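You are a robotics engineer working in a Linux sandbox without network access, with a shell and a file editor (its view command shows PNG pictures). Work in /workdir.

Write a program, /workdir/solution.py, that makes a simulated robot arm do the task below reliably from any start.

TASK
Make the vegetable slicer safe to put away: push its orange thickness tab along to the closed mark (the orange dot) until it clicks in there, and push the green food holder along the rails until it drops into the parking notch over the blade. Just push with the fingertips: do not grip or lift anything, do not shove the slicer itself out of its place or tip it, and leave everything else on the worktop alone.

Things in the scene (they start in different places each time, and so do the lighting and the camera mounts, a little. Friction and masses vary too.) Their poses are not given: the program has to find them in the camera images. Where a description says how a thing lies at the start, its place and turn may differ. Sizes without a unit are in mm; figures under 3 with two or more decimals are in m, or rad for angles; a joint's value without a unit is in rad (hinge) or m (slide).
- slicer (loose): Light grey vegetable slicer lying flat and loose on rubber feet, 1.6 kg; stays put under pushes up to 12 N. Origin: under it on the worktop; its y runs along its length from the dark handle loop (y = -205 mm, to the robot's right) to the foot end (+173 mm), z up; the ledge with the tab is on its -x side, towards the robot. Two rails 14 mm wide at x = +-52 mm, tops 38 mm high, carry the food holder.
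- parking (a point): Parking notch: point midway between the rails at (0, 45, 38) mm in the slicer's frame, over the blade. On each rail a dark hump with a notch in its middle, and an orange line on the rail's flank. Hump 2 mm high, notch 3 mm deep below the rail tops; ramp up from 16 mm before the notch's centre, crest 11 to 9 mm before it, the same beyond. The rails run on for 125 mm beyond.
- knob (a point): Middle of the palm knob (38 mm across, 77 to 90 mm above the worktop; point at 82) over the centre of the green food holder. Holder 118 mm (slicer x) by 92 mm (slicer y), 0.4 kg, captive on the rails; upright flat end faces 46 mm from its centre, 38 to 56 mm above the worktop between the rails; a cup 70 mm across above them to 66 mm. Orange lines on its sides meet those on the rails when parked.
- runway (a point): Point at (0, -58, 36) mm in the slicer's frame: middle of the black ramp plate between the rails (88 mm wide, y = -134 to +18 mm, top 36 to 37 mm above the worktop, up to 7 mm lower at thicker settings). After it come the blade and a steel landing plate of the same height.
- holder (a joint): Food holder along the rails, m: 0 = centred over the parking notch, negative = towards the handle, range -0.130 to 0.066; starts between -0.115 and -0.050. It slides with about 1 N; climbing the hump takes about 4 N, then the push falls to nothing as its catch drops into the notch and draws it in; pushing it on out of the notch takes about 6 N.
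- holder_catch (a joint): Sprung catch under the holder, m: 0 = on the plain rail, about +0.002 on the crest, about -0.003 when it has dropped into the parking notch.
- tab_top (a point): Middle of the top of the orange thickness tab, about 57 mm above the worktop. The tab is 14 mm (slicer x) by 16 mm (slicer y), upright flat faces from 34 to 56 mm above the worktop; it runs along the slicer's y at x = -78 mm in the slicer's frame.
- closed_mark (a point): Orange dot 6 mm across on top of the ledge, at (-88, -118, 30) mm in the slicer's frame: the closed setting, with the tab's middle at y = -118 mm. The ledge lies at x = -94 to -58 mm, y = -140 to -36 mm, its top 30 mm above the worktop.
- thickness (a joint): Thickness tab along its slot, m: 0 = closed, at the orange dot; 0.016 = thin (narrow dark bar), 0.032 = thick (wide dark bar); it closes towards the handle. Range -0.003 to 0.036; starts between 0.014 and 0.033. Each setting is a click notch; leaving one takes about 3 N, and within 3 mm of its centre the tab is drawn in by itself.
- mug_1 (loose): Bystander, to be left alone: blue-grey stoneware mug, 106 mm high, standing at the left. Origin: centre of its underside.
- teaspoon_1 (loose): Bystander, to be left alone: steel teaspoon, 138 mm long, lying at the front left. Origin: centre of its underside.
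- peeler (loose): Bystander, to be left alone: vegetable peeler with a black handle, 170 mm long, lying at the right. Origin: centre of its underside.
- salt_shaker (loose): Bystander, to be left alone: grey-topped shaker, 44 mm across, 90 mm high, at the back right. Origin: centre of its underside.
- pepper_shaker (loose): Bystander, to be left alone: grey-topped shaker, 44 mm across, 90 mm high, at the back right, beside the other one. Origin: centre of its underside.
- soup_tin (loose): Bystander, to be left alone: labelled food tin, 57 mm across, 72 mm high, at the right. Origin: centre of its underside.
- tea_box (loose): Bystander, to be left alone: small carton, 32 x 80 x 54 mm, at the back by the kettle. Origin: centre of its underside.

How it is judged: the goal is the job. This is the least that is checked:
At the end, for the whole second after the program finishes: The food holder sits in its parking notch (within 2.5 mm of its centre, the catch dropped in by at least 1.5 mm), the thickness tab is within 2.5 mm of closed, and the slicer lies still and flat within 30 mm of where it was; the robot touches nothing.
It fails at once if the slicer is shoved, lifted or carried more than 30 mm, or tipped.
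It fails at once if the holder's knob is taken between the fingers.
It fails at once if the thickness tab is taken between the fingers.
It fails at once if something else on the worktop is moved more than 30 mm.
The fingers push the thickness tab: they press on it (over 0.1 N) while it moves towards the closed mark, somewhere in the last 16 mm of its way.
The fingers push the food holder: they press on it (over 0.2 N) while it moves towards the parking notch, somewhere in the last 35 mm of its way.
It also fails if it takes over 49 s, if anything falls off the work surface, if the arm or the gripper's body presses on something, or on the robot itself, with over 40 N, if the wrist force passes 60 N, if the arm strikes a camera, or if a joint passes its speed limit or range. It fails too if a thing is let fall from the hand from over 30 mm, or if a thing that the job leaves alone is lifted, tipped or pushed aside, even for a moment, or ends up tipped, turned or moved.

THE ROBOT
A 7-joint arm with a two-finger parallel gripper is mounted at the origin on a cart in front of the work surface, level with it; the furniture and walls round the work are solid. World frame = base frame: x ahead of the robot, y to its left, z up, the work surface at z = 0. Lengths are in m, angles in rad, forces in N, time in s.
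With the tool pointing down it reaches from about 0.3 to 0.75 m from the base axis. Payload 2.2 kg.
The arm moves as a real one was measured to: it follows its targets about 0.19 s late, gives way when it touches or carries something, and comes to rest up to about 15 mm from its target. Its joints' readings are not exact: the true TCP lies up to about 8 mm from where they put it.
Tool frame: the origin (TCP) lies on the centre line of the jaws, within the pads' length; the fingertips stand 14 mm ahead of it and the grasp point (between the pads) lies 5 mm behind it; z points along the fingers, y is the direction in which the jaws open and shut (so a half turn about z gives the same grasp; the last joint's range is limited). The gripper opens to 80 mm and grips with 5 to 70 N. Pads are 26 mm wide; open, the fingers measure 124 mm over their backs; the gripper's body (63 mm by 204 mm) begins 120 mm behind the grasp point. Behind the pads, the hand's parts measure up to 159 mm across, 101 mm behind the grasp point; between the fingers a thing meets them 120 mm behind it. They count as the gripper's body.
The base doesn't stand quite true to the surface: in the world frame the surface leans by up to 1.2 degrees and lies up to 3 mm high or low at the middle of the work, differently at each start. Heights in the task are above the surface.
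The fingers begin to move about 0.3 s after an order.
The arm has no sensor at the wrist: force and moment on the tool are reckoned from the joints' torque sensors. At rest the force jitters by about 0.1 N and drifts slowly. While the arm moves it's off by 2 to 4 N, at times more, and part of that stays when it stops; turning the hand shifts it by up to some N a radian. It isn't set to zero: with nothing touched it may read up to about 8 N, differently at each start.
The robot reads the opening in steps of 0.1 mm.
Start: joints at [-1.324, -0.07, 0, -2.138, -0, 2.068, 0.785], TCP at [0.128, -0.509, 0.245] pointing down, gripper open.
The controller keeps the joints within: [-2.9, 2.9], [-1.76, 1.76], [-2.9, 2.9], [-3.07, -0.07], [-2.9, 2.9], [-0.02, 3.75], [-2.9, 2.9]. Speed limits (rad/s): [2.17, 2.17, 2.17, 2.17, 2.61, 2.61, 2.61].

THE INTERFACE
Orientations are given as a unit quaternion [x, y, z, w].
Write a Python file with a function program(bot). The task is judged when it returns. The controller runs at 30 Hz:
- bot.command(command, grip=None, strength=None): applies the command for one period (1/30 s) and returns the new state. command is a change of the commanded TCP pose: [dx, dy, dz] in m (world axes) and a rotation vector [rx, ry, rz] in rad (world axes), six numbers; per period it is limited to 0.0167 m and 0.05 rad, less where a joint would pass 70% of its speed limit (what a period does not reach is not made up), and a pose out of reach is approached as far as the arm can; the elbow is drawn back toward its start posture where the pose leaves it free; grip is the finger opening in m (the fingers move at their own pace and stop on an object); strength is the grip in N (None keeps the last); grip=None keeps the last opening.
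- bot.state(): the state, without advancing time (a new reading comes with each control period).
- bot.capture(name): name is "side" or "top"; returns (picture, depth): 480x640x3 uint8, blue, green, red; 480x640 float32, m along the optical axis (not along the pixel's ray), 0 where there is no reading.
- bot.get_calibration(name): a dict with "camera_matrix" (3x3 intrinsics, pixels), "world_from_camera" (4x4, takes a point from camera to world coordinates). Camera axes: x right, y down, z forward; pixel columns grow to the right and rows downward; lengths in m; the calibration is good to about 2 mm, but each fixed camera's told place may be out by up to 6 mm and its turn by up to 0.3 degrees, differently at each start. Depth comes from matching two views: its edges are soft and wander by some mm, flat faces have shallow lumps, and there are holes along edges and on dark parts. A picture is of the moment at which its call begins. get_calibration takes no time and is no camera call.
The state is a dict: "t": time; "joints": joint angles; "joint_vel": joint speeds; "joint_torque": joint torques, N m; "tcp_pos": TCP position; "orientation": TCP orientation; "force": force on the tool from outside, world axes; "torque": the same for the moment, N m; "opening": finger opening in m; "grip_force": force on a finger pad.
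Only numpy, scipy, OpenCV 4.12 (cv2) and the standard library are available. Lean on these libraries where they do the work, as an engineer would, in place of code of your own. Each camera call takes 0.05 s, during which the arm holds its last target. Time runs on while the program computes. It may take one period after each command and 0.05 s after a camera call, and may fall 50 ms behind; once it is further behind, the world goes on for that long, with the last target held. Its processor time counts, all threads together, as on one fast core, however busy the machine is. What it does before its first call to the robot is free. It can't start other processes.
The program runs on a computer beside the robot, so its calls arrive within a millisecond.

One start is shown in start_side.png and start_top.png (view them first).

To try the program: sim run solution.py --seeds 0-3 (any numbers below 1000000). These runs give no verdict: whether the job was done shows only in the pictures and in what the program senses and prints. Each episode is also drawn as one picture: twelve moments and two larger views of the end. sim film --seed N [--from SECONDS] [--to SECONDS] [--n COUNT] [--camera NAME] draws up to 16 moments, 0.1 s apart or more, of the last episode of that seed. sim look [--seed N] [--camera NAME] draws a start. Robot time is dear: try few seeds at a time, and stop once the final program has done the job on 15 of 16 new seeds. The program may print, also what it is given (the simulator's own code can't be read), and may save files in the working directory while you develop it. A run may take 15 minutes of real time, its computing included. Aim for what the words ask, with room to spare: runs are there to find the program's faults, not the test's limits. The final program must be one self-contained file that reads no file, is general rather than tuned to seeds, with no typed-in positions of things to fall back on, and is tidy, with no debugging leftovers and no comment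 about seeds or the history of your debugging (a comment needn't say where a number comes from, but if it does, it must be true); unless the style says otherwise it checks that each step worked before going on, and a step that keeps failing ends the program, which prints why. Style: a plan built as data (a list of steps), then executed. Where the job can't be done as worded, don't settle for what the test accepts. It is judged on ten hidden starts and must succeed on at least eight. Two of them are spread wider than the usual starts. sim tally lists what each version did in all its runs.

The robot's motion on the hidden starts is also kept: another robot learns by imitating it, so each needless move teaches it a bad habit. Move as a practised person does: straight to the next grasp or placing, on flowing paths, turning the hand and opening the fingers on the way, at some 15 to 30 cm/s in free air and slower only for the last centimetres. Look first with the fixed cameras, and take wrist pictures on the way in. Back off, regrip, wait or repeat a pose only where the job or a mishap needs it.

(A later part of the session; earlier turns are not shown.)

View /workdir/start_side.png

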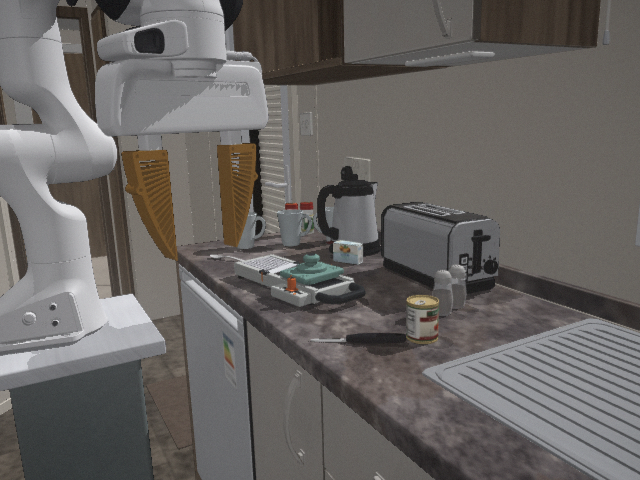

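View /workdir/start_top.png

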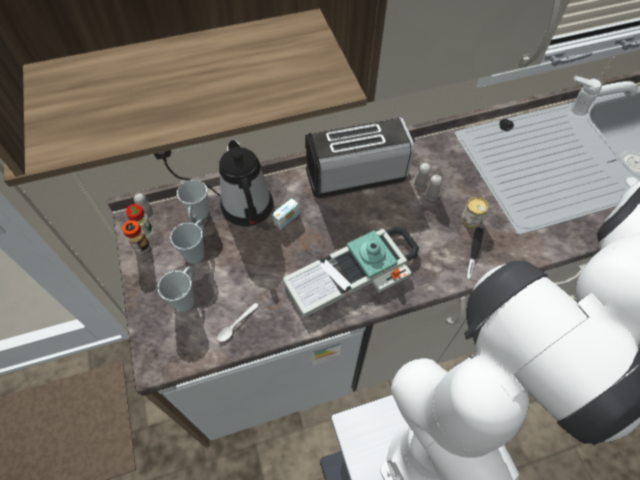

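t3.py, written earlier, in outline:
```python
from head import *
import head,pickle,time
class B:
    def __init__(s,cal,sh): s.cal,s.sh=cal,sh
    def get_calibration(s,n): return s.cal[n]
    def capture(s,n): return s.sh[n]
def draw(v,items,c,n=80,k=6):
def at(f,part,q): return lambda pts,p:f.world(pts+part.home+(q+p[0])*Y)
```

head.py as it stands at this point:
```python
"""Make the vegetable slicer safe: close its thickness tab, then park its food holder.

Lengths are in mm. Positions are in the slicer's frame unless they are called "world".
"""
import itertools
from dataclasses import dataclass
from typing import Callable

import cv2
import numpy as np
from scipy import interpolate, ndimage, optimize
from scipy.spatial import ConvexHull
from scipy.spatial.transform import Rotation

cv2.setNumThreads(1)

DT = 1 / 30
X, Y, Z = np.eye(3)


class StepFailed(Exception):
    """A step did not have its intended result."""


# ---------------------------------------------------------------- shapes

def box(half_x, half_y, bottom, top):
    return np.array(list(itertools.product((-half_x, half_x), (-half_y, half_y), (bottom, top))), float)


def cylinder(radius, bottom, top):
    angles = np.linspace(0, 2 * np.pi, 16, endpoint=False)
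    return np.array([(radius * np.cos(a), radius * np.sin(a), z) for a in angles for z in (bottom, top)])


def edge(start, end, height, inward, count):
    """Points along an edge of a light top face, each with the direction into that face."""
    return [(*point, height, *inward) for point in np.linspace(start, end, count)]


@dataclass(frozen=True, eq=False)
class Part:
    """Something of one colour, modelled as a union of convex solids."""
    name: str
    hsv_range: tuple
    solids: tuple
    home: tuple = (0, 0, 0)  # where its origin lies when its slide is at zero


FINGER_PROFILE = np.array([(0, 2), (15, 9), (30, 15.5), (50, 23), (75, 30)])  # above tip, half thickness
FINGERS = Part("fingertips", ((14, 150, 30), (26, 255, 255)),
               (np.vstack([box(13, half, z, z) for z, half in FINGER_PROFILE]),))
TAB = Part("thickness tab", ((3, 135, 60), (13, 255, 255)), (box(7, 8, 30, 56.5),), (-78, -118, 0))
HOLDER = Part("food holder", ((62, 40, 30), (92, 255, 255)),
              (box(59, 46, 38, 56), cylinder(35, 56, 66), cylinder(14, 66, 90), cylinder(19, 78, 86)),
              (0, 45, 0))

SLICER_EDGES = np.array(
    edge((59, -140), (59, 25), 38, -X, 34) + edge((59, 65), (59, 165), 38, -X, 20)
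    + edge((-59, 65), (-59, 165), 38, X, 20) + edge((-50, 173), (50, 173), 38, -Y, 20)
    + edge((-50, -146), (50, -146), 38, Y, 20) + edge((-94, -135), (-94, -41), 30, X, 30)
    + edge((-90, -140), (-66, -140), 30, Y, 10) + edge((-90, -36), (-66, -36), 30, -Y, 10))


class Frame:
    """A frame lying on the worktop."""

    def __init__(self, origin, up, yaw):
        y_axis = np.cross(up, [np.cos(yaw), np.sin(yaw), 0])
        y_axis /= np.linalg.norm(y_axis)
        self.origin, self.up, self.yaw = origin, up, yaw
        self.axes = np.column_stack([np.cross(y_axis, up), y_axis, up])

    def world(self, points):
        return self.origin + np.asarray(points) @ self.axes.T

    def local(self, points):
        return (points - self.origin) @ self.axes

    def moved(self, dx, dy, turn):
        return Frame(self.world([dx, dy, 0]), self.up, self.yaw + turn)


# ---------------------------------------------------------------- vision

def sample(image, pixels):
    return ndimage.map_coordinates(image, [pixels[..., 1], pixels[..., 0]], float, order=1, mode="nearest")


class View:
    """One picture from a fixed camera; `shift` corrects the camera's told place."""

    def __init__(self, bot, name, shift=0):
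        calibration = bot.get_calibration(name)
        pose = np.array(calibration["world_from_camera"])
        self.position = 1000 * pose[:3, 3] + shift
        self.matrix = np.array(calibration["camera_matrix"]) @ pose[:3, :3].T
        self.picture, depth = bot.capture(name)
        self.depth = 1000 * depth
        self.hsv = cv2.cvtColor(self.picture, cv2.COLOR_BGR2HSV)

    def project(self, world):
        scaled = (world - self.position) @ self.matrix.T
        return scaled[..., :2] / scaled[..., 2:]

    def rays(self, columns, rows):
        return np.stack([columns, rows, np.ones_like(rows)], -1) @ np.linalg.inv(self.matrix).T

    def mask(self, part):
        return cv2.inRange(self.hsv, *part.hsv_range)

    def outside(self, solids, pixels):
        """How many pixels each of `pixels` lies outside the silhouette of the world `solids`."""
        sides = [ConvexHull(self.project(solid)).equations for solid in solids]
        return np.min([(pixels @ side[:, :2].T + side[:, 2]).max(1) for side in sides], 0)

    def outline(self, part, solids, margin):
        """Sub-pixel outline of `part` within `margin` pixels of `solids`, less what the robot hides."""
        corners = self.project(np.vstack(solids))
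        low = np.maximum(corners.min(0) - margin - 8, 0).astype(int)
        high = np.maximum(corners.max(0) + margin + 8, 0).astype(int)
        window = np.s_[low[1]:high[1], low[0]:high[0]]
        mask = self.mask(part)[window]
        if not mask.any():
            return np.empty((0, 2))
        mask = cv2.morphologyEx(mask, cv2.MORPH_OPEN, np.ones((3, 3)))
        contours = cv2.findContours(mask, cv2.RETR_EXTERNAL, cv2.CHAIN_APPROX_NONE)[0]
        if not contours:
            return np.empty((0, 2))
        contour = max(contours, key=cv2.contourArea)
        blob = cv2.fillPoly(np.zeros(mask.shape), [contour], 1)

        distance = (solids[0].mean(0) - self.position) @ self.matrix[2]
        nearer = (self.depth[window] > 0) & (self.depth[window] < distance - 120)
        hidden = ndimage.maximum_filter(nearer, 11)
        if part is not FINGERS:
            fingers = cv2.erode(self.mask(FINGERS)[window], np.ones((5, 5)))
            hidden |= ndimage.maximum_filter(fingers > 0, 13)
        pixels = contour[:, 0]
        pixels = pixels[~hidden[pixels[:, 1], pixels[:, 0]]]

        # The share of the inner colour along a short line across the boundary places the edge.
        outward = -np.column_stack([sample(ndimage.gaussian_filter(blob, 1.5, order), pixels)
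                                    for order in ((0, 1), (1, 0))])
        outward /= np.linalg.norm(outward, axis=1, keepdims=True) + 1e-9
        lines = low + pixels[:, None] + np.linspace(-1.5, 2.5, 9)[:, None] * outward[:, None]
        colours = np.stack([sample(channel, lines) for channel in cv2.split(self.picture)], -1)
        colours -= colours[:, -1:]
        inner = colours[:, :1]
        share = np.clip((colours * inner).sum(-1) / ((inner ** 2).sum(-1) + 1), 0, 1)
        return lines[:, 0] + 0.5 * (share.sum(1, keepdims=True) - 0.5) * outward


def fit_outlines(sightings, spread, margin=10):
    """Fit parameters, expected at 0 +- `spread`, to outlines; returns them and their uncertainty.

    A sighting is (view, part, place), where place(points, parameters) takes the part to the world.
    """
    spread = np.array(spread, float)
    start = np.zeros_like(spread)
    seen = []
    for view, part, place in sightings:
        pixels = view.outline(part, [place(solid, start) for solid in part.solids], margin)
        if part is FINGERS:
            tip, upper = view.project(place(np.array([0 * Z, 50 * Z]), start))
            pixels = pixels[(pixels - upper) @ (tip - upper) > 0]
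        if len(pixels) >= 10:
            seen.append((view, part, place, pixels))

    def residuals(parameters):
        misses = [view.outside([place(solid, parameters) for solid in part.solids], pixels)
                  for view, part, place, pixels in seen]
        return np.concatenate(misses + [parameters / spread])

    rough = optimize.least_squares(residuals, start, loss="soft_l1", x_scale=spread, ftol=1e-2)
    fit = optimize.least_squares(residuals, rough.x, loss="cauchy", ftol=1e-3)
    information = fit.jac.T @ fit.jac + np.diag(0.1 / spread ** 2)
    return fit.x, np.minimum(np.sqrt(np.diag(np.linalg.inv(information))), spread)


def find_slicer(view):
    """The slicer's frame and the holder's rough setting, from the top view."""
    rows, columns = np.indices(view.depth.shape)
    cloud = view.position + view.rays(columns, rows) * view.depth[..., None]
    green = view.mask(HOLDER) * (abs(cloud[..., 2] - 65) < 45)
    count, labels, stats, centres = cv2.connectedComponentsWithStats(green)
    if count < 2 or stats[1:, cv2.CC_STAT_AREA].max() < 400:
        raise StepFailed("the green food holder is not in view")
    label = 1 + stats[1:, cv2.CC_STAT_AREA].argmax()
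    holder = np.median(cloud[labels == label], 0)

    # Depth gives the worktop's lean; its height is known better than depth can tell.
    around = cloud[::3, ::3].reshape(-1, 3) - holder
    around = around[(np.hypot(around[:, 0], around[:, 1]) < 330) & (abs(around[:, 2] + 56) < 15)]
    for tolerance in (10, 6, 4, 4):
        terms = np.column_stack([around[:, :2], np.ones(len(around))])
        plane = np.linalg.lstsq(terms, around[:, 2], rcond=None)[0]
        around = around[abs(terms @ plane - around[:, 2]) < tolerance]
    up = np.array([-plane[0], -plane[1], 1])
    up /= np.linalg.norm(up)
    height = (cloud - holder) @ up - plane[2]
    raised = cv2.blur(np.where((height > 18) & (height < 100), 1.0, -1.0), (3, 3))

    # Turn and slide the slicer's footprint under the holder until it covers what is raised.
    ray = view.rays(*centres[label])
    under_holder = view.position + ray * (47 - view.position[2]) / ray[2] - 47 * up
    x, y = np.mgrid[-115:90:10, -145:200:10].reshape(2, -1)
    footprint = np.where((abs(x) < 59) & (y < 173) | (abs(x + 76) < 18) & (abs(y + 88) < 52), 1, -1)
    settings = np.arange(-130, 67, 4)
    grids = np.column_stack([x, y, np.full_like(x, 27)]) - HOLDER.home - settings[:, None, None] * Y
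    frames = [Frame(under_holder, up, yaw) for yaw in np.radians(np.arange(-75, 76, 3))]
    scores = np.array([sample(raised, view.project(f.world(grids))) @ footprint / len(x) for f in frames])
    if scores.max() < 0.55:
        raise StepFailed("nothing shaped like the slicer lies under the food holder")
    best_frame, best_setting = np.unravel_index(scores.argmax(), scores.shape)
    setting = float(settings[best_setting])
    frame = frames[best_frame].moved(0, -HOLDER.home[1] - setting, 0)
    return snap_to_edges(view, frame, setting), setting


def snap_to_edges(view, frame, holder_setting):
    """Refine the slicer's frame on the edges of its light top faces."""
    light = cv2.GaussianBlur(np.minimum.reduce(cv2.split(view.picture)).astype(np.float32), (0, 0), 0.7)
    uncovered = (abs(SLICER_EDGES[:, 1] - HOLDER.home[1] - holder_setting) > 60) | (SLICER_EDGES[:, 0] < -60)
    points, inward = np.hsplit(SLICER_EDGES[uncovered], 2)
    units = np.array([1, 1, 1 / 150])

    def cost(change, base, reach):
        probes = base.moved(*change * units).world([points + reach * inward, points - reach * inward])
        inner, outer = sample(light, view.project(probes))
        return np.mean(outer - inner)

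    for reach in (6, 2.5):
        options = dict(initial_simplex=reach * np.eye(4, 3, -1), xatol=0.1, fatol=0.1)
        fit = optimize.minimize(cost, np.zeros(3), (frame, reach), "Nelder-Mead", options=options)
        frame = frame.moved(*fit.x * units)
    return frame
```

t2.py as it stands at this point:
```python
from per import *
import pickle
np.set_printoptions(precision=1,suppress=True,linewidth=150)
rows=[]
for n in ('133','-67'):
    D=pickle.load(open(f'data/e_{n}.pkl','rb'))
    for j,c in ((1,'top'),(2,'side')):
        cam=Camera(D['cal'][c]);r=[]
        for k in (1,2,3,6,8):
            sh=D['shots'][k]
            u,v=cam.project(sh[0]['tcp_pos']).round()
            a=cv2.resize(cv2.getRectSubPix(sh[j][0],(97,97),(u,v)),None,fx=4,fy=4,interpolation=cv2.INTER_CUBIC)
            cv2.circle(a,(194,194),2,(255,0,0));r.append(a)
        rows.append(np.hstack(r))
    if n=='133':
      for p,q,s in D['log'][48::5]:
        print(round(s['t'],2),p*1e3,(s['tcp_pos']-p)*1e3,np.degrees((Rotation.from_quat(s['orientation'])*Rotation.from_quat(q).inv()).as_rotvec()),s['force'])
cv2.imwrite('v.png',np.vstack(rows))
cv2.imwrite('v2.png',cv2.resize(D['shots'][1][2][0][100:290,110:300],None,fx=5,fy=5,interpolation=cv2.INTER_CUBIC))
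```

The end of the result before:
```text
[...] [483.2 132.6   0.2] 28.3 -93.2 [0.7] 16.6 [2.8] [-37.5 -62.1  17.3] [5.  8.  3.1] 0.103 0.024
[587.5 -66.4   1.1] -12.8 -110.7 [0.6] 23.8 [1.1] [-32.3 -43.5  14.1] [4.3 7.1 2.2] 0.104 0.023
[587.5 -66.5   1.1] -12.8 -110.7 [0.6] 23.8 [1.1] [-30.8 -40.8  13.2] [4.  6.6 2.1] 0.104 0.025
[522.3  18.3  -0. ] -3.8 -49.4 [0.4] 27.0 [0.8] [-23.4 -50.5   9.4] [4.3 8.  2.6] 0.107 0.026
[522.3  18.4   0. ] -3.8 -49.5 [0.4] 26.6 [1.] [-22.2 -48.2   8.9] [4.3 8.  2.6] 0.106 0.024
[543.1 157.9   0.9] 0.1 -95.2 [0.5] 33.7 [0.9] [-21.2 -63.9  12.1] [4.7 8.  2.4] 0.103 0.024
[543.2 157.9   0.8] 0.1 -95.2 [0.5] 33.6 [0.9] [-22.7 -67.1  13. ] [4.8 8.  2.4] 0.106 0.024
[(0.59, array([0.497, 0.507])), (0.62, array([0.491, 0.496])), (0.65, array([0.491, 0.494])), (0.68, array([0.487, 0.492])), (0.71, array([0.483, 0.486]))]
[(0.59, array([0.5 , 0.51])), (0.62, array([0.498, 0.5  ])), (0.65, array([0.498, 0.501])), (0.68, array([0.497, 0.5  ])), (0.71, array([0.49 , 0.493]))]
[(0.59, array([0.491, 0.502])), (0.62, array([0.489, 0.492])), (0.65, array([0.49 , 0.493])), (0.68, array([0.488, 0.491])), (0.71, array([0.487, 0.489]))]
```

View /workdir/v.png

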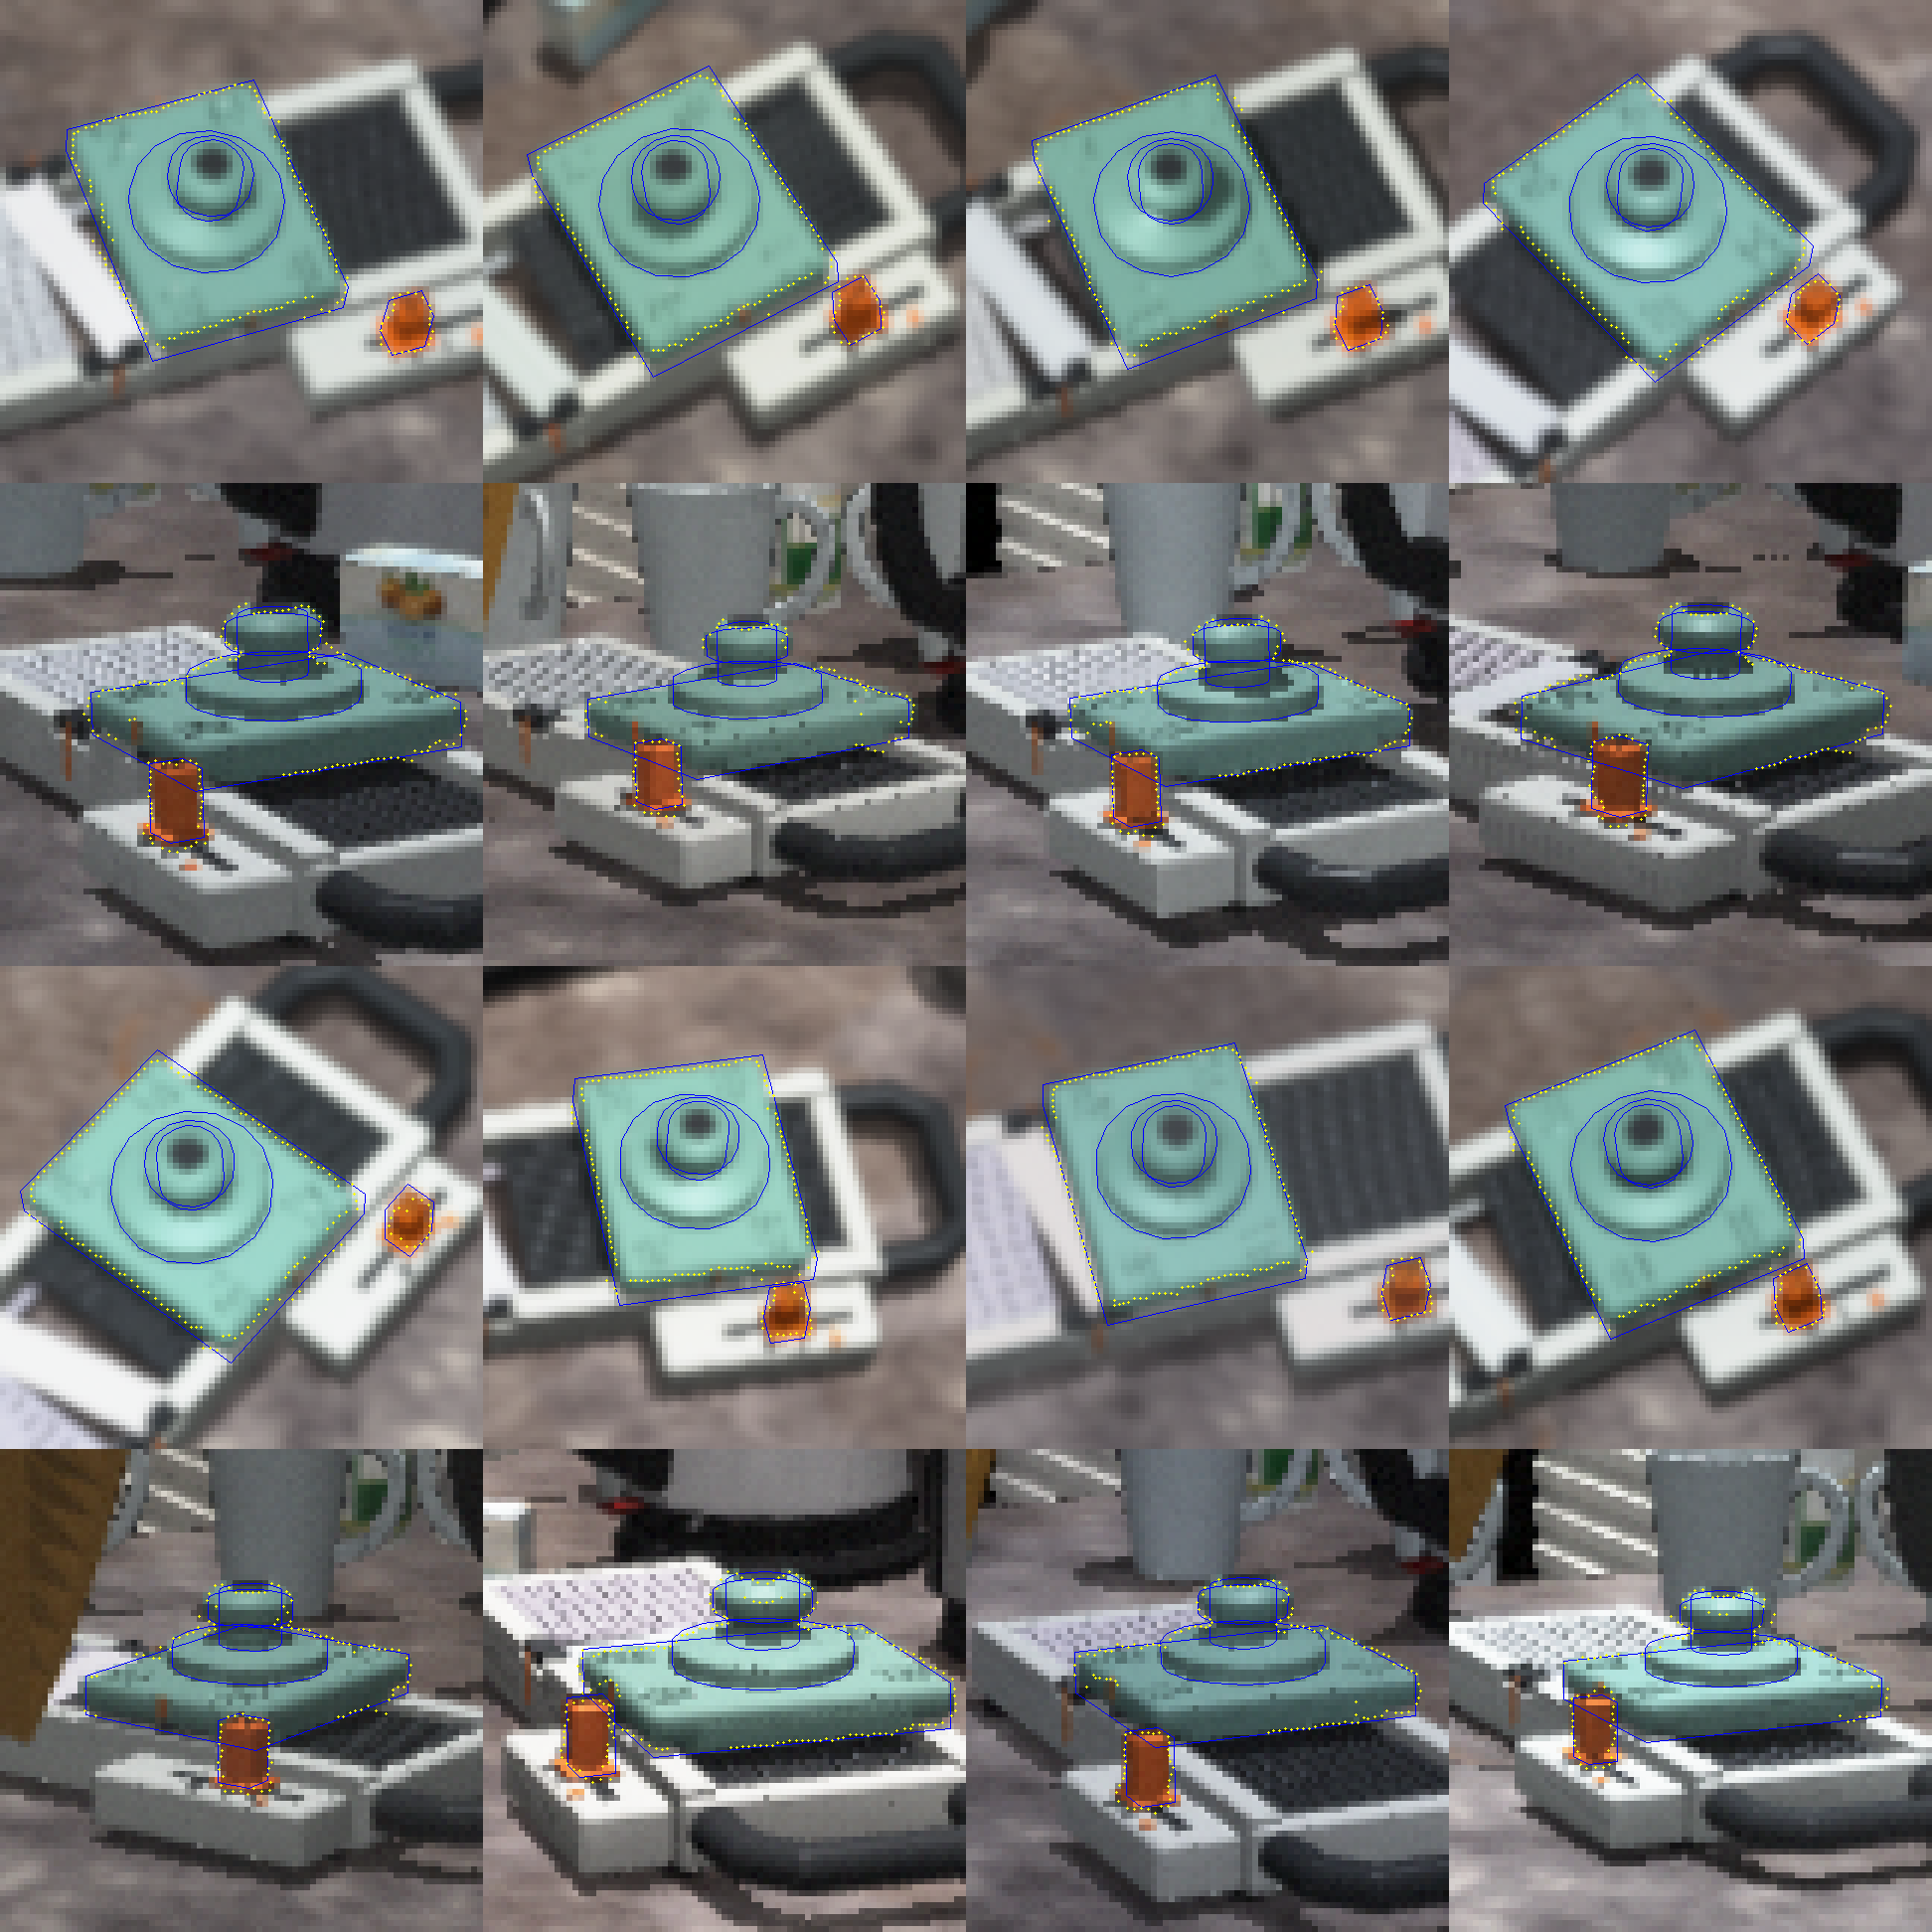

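```bash
cd /workdir; python3 - <<'E'
s=open('head.py').read()
a=s.index('def box');b=s.index('def edge')
s=s[:a]+'''def block(half_x, half_y, bottom, top, rounding=0):
    """Corner points of an upright block with rounded vertical edges."""
    angles = np.linspace(0, np.pi / 2, 5 if rounding else 1)
    corner = [half_x, half_y] - rounding * (1 - np.column_stack([np.cos(angles), np.sin(angles)]))
    return np.array([(sx * x, sy * y, z)
                     for (x, y), sx, sy, z in itertools.product(corner, (-1, 1), (-1, 1), (bottom, top))])


def cylinder(radius, bottom, top):
    return block(radius, radius, bottom, top, radius)


'''+s[b:]
s=s.replace('box(13,','block(13,').replace('(box(7, 8, 30, 56.5),), (-78','\n           (block(7, 8, 30, 56.5), block(9, 11, 30, 33, 2)), (-78').replace(', \n',',\n').replace('box(59, 46, 38, 56)','block(59, 46, 38, 55.5, 7)')
s=s.replace('(solids[0].mean(0) - self.position) @ self.matrix[2]','np.min((solids[0] - self.position) @ self.matrix[2])')
s=s.replace('        colours -= colours[:, -1:]\n','        colours -= colours.mean(-1, keepdims=True)\n        colours -= colours[:, -1:]\n')
s=s.replace('''        return np.concatenate(misses + [parameters / spread])''','''        # The prior is split into many small terms so that the robust loss leaves it quadratic.
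        return np.concatenate(misses + 25 * [parameters / spread / 5])''')
s=s.replace('''    information = fit.jac.T @ fit.jac + np.diag(0.1 / spread ** 2)
    return fit.x, np.minimum(np.sqrt(np.diag(np.linalg.inv(information))), spread)''','''    return fit.x, np.sqrt(np.diag(np.linalg.pinv(fit.jac.T @ fit.jac)))''')
open('head.py','w').write(s)
s=open('t3.py').read()
s=s.replace("    sh,ss=","    from scipy.linalg import null_space\n    N=null_space([f.world(TAB.home)-sv.position])\n    sh,ss=").replace("-p) for","-N@p) for").replace("[8,8,8])","[10,10]);sh=N@sh")
open('t3.py','w').write(s)
E
python3 t3.py
cat > t4.py <<'E'
from t3 import *
obs=[];ims=[]
def fplace(st):
    R=Rotation.from_quat(st['orientation']).as_matrix();tip=st['tcp_pos']*1e3+14*R[:,2]
    return lambda pts,p: tip+p+(pts*[1,-1,-1])@R.T
for n in ('133','-67'):
    D=pickle.load(open(f'data/e_{n}.pkl','rb'))
    bs=[B(D['cal'],dict(top=s[1],side=s[2])) for s in D['shots']]
    v,f,q,tb,sh=setup(bs[0])
    for k in range(1,9):
        pl=fplace(D['shots'][k][0]);vs=[View(bs[k],'top'),View(bs[k],'side',sh)][k==1:]
        p,sg=fit_outlines([(v,FINGERS,pl) for v in vs],[8,8,8]);print(k,p,sg)
        for v in vs:
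            sol=[pl(FINGERS.solids[0],p)]
            px=v.outline(FINGERS,sol,10);tip,up=v.project(pl(np.array([0*Z,55*Z]),p));px=px[(px-up)@(tip-up)>0]
            if k==1: obs.append((v,pl,p,px))
            if k in (1,3,6) or (k==4 and v is vs[0]): ims.append(draw(v,[(FINGERS,sol)],pl(25*Z,p)))
cv2.imwrite('v2.png',np.vstack([np.hstack(ims[i:i+4]) for i in (0,4,8)]))
for v,pl,p,px in obs:
  def r(x):
    S=np.vstack([block(13,h,z,z) for z,h in zip((0,15,30,50,75),x[:5])])
    return np.r_[v.outside([pl(S,p+x[5:])],px),x[5:]/3]
  o=optimize.least_squares(r,np.r_[FINGER_PROFILE[:,1],0,0,0]);print(o.x,o.fun.std())
E
python3 t4.py
```

View /workdir/v2.png

```text
[543.4 -73.8   0.2] -2.9 -63.3 [0.5] 31.5 [1.] [ 3.9 -1.5  1.8] [0.4 0.3] 0.124 0.028
[543.5 -73.7   0.2] -2.9 -63.3 [0.5] 31.5 [1.] [ 4.  -1.6  1.8] [0.4 0.3] 0.109 0.025
[553.6 180.3   0.3] 6.9 -94.2 [0.4] 22.8 [0.9] [-12.    7.2   4.8] [0.5 0.4] 0.113 0.025
[553.6 180.3   0.3] 6.9 -94.2 [0.4] 22.8 [0.8] [-12.1   7.3   4.8] [0.5 0.4] 0.113 0.024
[545.8  85.1   0.6] 0.5 -76.1 [0.4] 27.5 [0.9] [ 4.3 -3.5 -4.1] [0.5 0.3] 0.111 0.024
[545.9  85.1   0.6] 0.5 -76.2 [0.4] 27.5 [0.9] [ 4.4 -3.5 -4. ] [0.5 0.3] 0.11 0.025
[478.    6.8  -0.3] 18.2 -109.7 [0.6] 22.9 [1.3] [-0.5  2.7  6.6] [0.5 0.4] 0.11 0.025
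[478.    6.9  -0.3] 18.2 -109.5 [0.6] 22.9 [1.3] [-0.4  2.7  6.6] [0.5 0.4] 0.113 0.026
[483.3 132.4   0.2] 28.2 -93.3 [0.5] 17.1 [1.8] [-6.3  2.1 -2.5] [0.5 0.4] 0.117 0.028
[483.2 132.6   0.2] 28.3 -93.4 [0.6] 17.2 [1.7] [-6.4  2.2 -2.5] [0.5 0.4] 0.116 0.025
[587.5 -66.4   1.1] -12.8 -111.1 [0.5] 22.8 [1.] [-4.7  2.3 -0.7] [0.5 0.4] 0.112 0.024
[587.5 -66.5   1.1] -12.8 -111.0 [0.5] 22.8 [1.] [-4.7  2.3 -0.7] [0.5 0.3] 0.116 0.025
[522.3  18.3  -0. ] -3.8 -51.1 [0.4] 26.6 [1.] [ 1.  -2.9 -6.2] [0.5 0.4] 0.116 0.027
[522.3  18.4   0. ] -3.8 -51.1 [0.4] 26.3 [1.] [ 0.9 -2.8 -6. ] [0.5 0.4] 0.114 0.026
[543.1 157.9   0.9] 0.1 -95.2 [0.4] 32.9 [0.9] [ 6.3 -3.6 -2.5] [0.5 0.4] 0.113 0.025
[543.2 157.9   0.8] 0.1 -95.1 [0.4] 32.9 [0.9] [ 6.1 -3.6 -2.5] [0.6 0.4] 0.114 0.024
[483.2 132.6   0.2] 28.3 -93.4 [0.6] 17.2 [1.7] [-6.6  2.2 -2.7] [0.6 0.5] 0.115 0.026
1 [-0.8 11.8 13.1] [2.6 8.1 2.4]
2 [12.3 -4.2  3.1] [3.8 7.8 7.9]
3 [0. 0. 0.] [8. 8. 8.]
4 [ 9.4 -3.9  1. ] [3.7 7.7 7.7]
5 [12.  -4.7  3.4] [4.  7.7 7.8]
6 [-15.4   7.2   6. ] [0.9 0.8 1.3]
7 [-16.6   8.2   7.8] [1.1 0.9 1.4]
8 [ 7.4 -2.8  1.9] [3.9 7.6 7.8]
[587.5 -66.5   1.1] -12.8 -111.0 [0.5] 22.8 [1.] [-4.6  2.3 -0.7] [0.5 0.3] 0.113 0.023
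1 [ -8.3 -14.6   1.9] [2.5 8.9 2.3]
2 [-8.9  6.5  1.3] [0.5 0.7 0.7]
3 [-8.7  7.1  1.7] [0.5 0.6 0.7]
4 [-8.   7.8  0.5] [0.4 0.6 0.7]
5 [-7.9  7.   1.3] [0.4 0.6 0.6]
6 [-8.5  7.1  0. ] [0.6 0.7 0.7]
7 [-7.7  8.  -0.1] [0.5 0.6 0.6]
8 [-9.9  6.2  1.4] [0.5 0.6 0.7]
[ 2.2  6.7 11.9 17.6 26.4 -3.4  0.5 -2.1] 4.422619193075993
[ 1.8  9.8 17.3 25.4 31.3 -0.   0.4  1.5] 0.1981929773373554
```

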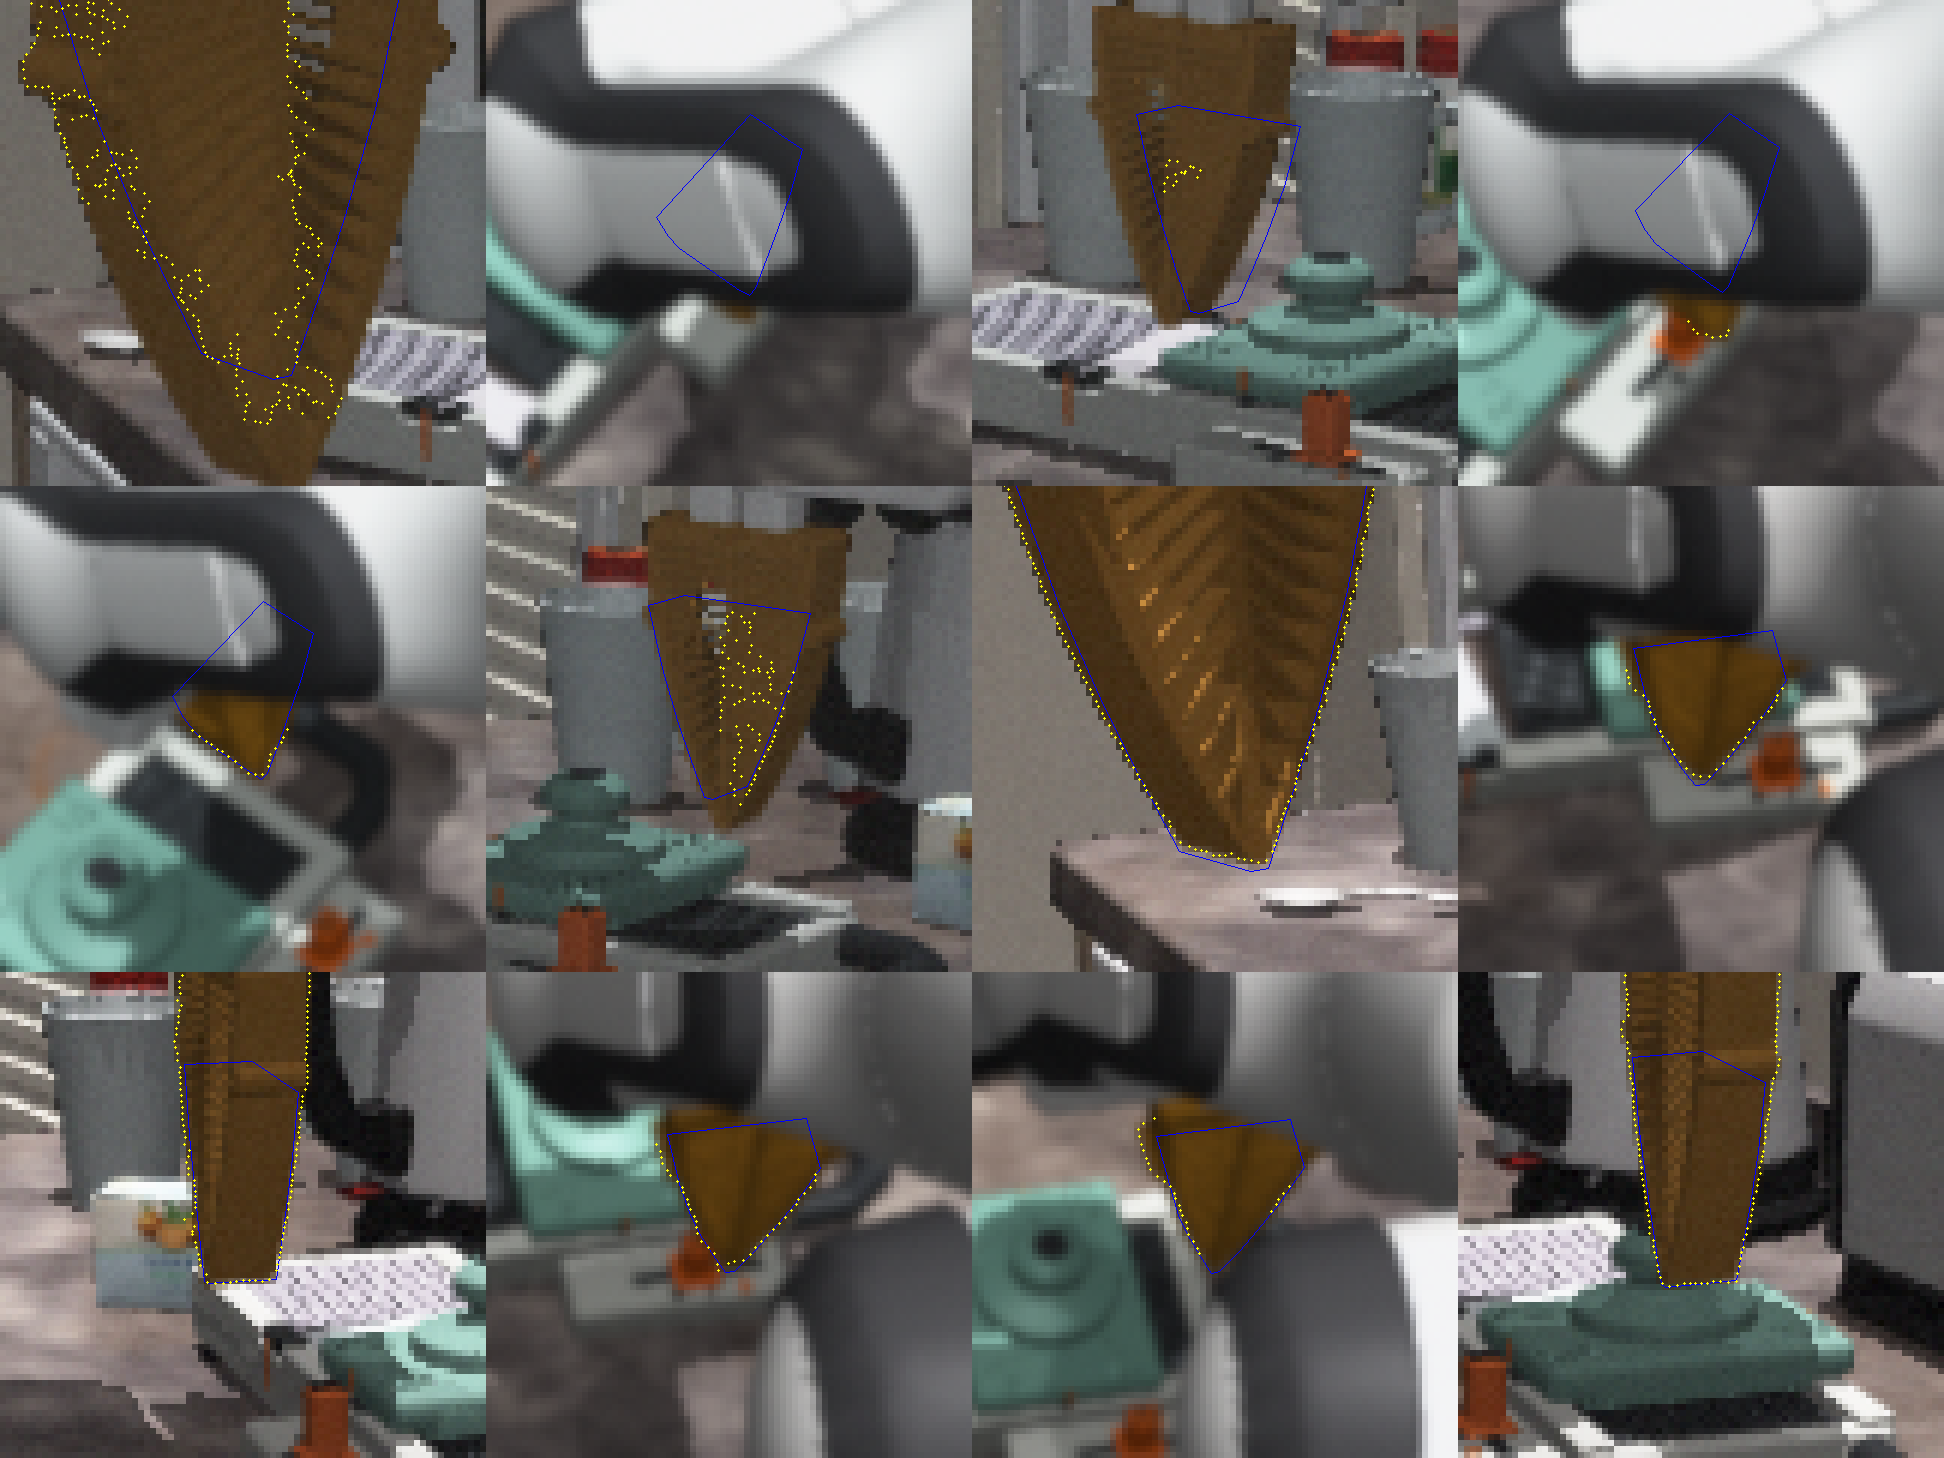

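```bash
cd /workdir; cat > t5.py <<'E'
from t3 import *
def stats(v,sol,er=3):
    m=cv2.fillConvexPoly(np.zeros((480,640),'u1'),cv2.convexHull(v.project(sol).round().astype('i4')),1);m=cv2.erode(m,np.ones((er,er)))
    return np.percentile(v.hsv[m>0],[3,50,97],axis=0).T.astype(int).tolist()
for s in range(8):
    d=pickle.load(open(f'data/s{s}.pkl','rb'))
    b=B({c:d[c]['cal'] for c in ('top','side')},{c:d[c]['shots'][0] for c in ('top','side')})
    v,f,q,tb,sh=setup(b);sv=View(b,'side',sh)
    m=cv2.erode(((sv.depth>300)&(sv.depth<700)&(sv.hsv[...,1]>80)).astype('u1'),np.ones((5,5)))
    print('   fing',np.percentile(sv.hsv[m>0],[1,50,99],axis=0).T.astype(int).tolist(),'table',stats(sv,f.world(block(30,50,0,0)+[0,-270,0])))
    for P,Q in ((TAB,tb),(HOLDER,q)): print('   ',[stats(w,at(f,P,Q)(P.solids[0],[0])) for w in (v,sv)])
E
python3 t5.py
```

```text
[543.5 -73.7   0.2] -2.9 -63.3 [0.5] 31.5 [1.] [ 4.  -1.6  1.8] [0.4 0.3] 0.136 0.027
   fing [[16, 18, 19], [156, 168, 183], [75, 84, 89]] table [[0, 135, 175], [4, 16, 67], [25, 94, 129]]
    [[[10, 11, 11], [149, 219, 229], [126, 166, 218]], [[9, 10, 11], [104, 193, 200], [101, 112, 225]]]
    [[[80, 83, 84], [35, 72, 76], [96, 172, 197]], [[15, 86, 90], [33, 63, 74], [70, 101, 170]]]
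[553.6 180.3   0.3] 6.9 -94.2 [0.4] 22.8 [0.8] [-12.1   7.3   4.8] [0.5 0.4] 0.12 0.026
   fing [[15, 17, 18], [163, 173, 184], [77, 99, 158]] table [[0, 8, 14], [27, 36, 43], [86, 97, 137]]
    [[[10, 11, 11], [155, 216, 231], [118, 155, 210]], [[8, 9, 11], [116, 193, 200], [101, 146, 226]]]
    [[[68, 80, 81], [27, 69, 75], [95, 176, 191]], [[10, 82, 84], [21, 59, 177], [76, 127, 171]]]
[545.9  85.1   0.6] 0.5 -76.2 [0.4] 27.5 [0.9] [ 4.4 -3.5 -4. ] [0.5 0.3] 0.112 0.023
   fing [[16, 18, 19], [158, 168, 180], [72, 100, 107]] table [[0, 9, 177], [10, 20, 28], [99, 124, 155]]
    [[[10, 11, 12], [160, 224, 234], [105, 187, 214]], [[9, 10, 11], [106, 192, 199], [105, 141, 190]]]
    [[[78, 82, 83], [35, 73, 77], [82, 170, 205]], [[13, 86, 89], [32, 62, 72], [76, 110, 185]]]
[478.    6.9  -0.3] 18.2 -109.5 [0.6] 22.9 [1.3] [-0.4  2.7  6.6] [0.5 0.4] 0.111 0.023
   fing [[15, 17, 19], [156, 170, 188], [67, 74, 79]] table [[0, 7, 177], [12, 20, 35], [68, 121, 150]]
    [[[10, 11, 11], [145, 213, 228], [123, 181, 221]], [[8, 9, 11], [129, 192, 203], [88, 105, 231]]]
    [[[84, 85, 87], [40, 71, 75], [86, 178, 216]], [[10, 85, 90], [19, 60, 185], [61, 109, 174]]]
[483.2 132.6   0.2] 28.3 -93.4 [0.6] 17.2 [1.7] [-6.4  2.2 -2.5] [0.5 0.4] 0.107 0.022
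   fing [[15, 17, 19], [138, 156, 173], [58, 77, 88]] table [[0, 8, 14], [24, 30, 38], [90, 109, 143]]
    [[[10, 12, 13], [138, 212, 232], [115, 165, 198]], [[8, 9, 12], [58, 178, 188], [92, 113, 213]]]
    [[[81, 83, 85], [47, 70, 78], [113, 201, 224]], [[9, 83, 88], [19, 59, 174], [59, 110, 170]]]
[587.5 -66.5   1.1] -12.8 -111.0 [0.5] 22.8 [1.] [-4.7  2.3 -0.7] [0.5 0.3] 0.108 0.022
   fing [[15, 16, 18], [160, 175, 191], [56, 79, 160]] table [[0, 7, 178], [11, 26, 33], [33, 128, 189]]
    [[[10, 12, 14], [99, 206, 235], [97, 170, 223]], [[8, 9, 12], [159, 195, 203], [92, 136, 247]]]
    [[[72, 82, 84], [25, 67, 73], [93, 197, 228]], [[51, 82, 85], [26, 53, 64], [64, 154, 221]]]
[522.3  18.4   0. ] -3.8 -51.1 [0.4] 26.3 [1.] [ 0.9 -2.8 -6. ] [0.5 0.4] 0.104 0.023
   fing [[16, 17, 19], [162, 174, 190], [58, 85, 103]] table [[4, 162, 176], [8, 14, 23], [96, 124, 147]]
    [[[9, 10, 12], [121, 181, 193], [107, 147, 182]], [[8, 9, 10], [169, 197, 204], [94, 125, 218]]]
    [[[85, 86, 88], [33, 67, 73], [97, 172, 194]], [[84, 89, 96], [33, 65, 74], [59, 116, 168]]]
[543.2 157.9   0.8] 0.1 -95.1 [0.4] 32.9 [0.9] [ 6.1 -3.6 -2.5] [0.6 0.4] 0.107 0.023
   fing [[16, 18, 19], [144, 164, 182], [69, 81, 88]] table [[0, 165, 177], [7, 14, 24], [123, 150, 176]]
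    [[[9, 11, 12], [108, 216, 234], [88, 157, 185]], [[8, 10, 12], [114, 188, 195], [86, 120, 245]]]
    [[[80, 84, 85], [35, 73, 78], [70, 175, 199]], [[12, 86, 89], [25, 59, 119], [72, 135, 228]]]
```

```bash
cd /workdir; sed -i 's/(14, 150, 30)/(14, 105, 30)/; s/((62, 40, 30), (92, 255, 255))/((62, 36, 30), (97, 255, 255))/; s/(3, 135, 60)/(3, 125, 50)/; s/\[(0, 2), (15, 9), (30, 15.5), (50, 23), (75, 30)\]/[(0, 1.8), (15, 9.8), (30, 17.3), (50, 25.4), (75, 32)]/' head.py; python3 t4.py
python3 - <<'E'
import pickle,numpy as np
for n in ('133','-67'):
    L=pickle.load(open(f'data/e_{n}.pkl','rb'))['log']
    c=np.array([l[0] for l in L])*1e3;m=np.array([l[2]['tcp_pos'] for l in L])*1e3
    r=[]
    for k in (1,2,3,4,5):
      for a in np.arange(.1,.7,.01):
        x=np.tile(c[0],(k,1));o=[]
        for u in c:
            for i in range(k): x[i]+=a*(u-x[i]);u=x[i]
            o.append(u.copy())
        r.append((np.diff(np.array(o)-m,axis=0).std().round(3),(np.array(o)-m).std().round(2),k,round(a,2)))
    print(sorted(r)[:4],L[-1][2]['opening'],L[-1][2]['grip_force'])
E
```

```text
[483.3 132.5   0.2] 28.3 -93.3 [0.5] 17.6 [1.5] [-6.5  2.2 -2.7] [0.6 0.5] 0.124 0.023
1 [-5.9 -9.1 -4.4] [2.  6.1 2.1]
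2 [-11.8   2.   -5.9] [3.1 7.3 2. ]
3 [-12.3   1.2  -5.8] [3.1 7.2 2.3]
4 [-12.2   1.1  -6.3] [3.3 7.1 2.4]
5 [-11.2   2.1  -6.4] [3.5 7.1 2.2]
6 [-11.2   3.7  -6.9] [0.7 1.  0.8]
7 [-11.   4.  -7.] [0.6 0.8 0.8]
8 [-12.8   1.9  -5.4] [3.2 7.3 2.1]
[587.5 -66.4   1.1] -12.8 -111.0 [0.5] 22.6 [1.] [-4.7  2.3 -0.7] [0.5 0.3] 0.121 0.021
1 [-5.3 -3.2  0.8] [1.9 6.6 1.6]
2 [-9.8  5.4  1.6] [0.6 0.7 0.7]
3 [-9.1  7.4  1.7] [0.6 1.  0.8]
4 [-8.2  8.   0.8] [0.4 0.7 0.7]
5 [-8.2  7.1  1.2] [0.6 0.9 0.7]
6 [-9.1  6.4  0.3] [0.8 1.1 0.7]
7 [-7.9  8.   0.1] [0.5 0.8 0.6]
8 [-10.1   6.2   1.4] [0.6 0.8 0.7]
[ 1.8 10.4 17.9 25.5 33.6 -0.   0.1  0.4] 0.14345217741259514
[ 2.  10.  17.6 25.6 32.8 -0.   0.   0.3] 0.17793631492172723
[(np.float64(0.292), np.float64(3.62), 5, np.float64(0.46)), (np.float64(0.294), np.float64(3.72), 5, np.float64(0.45)), (np.float64(0.295), np.float64(3.62), 5, np.float64(0.47)), (np.float64(0.298), np.float64(3.63), 4, np.float64(0.41))] 0.000476 0.0
[(np.float64(0.28), np.float64(3.7), 5, np.float64(0.45)), (np.float64(0.281), np.float64(3.59), 5, np.float64(0.46)), (np.float64(0.283), np.float64(3.89), 5, np.float64(0.44)), (np.float64(0.286), np.float64(3.56), 5, np.float64(0.47))] 0.000476 0.0
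```

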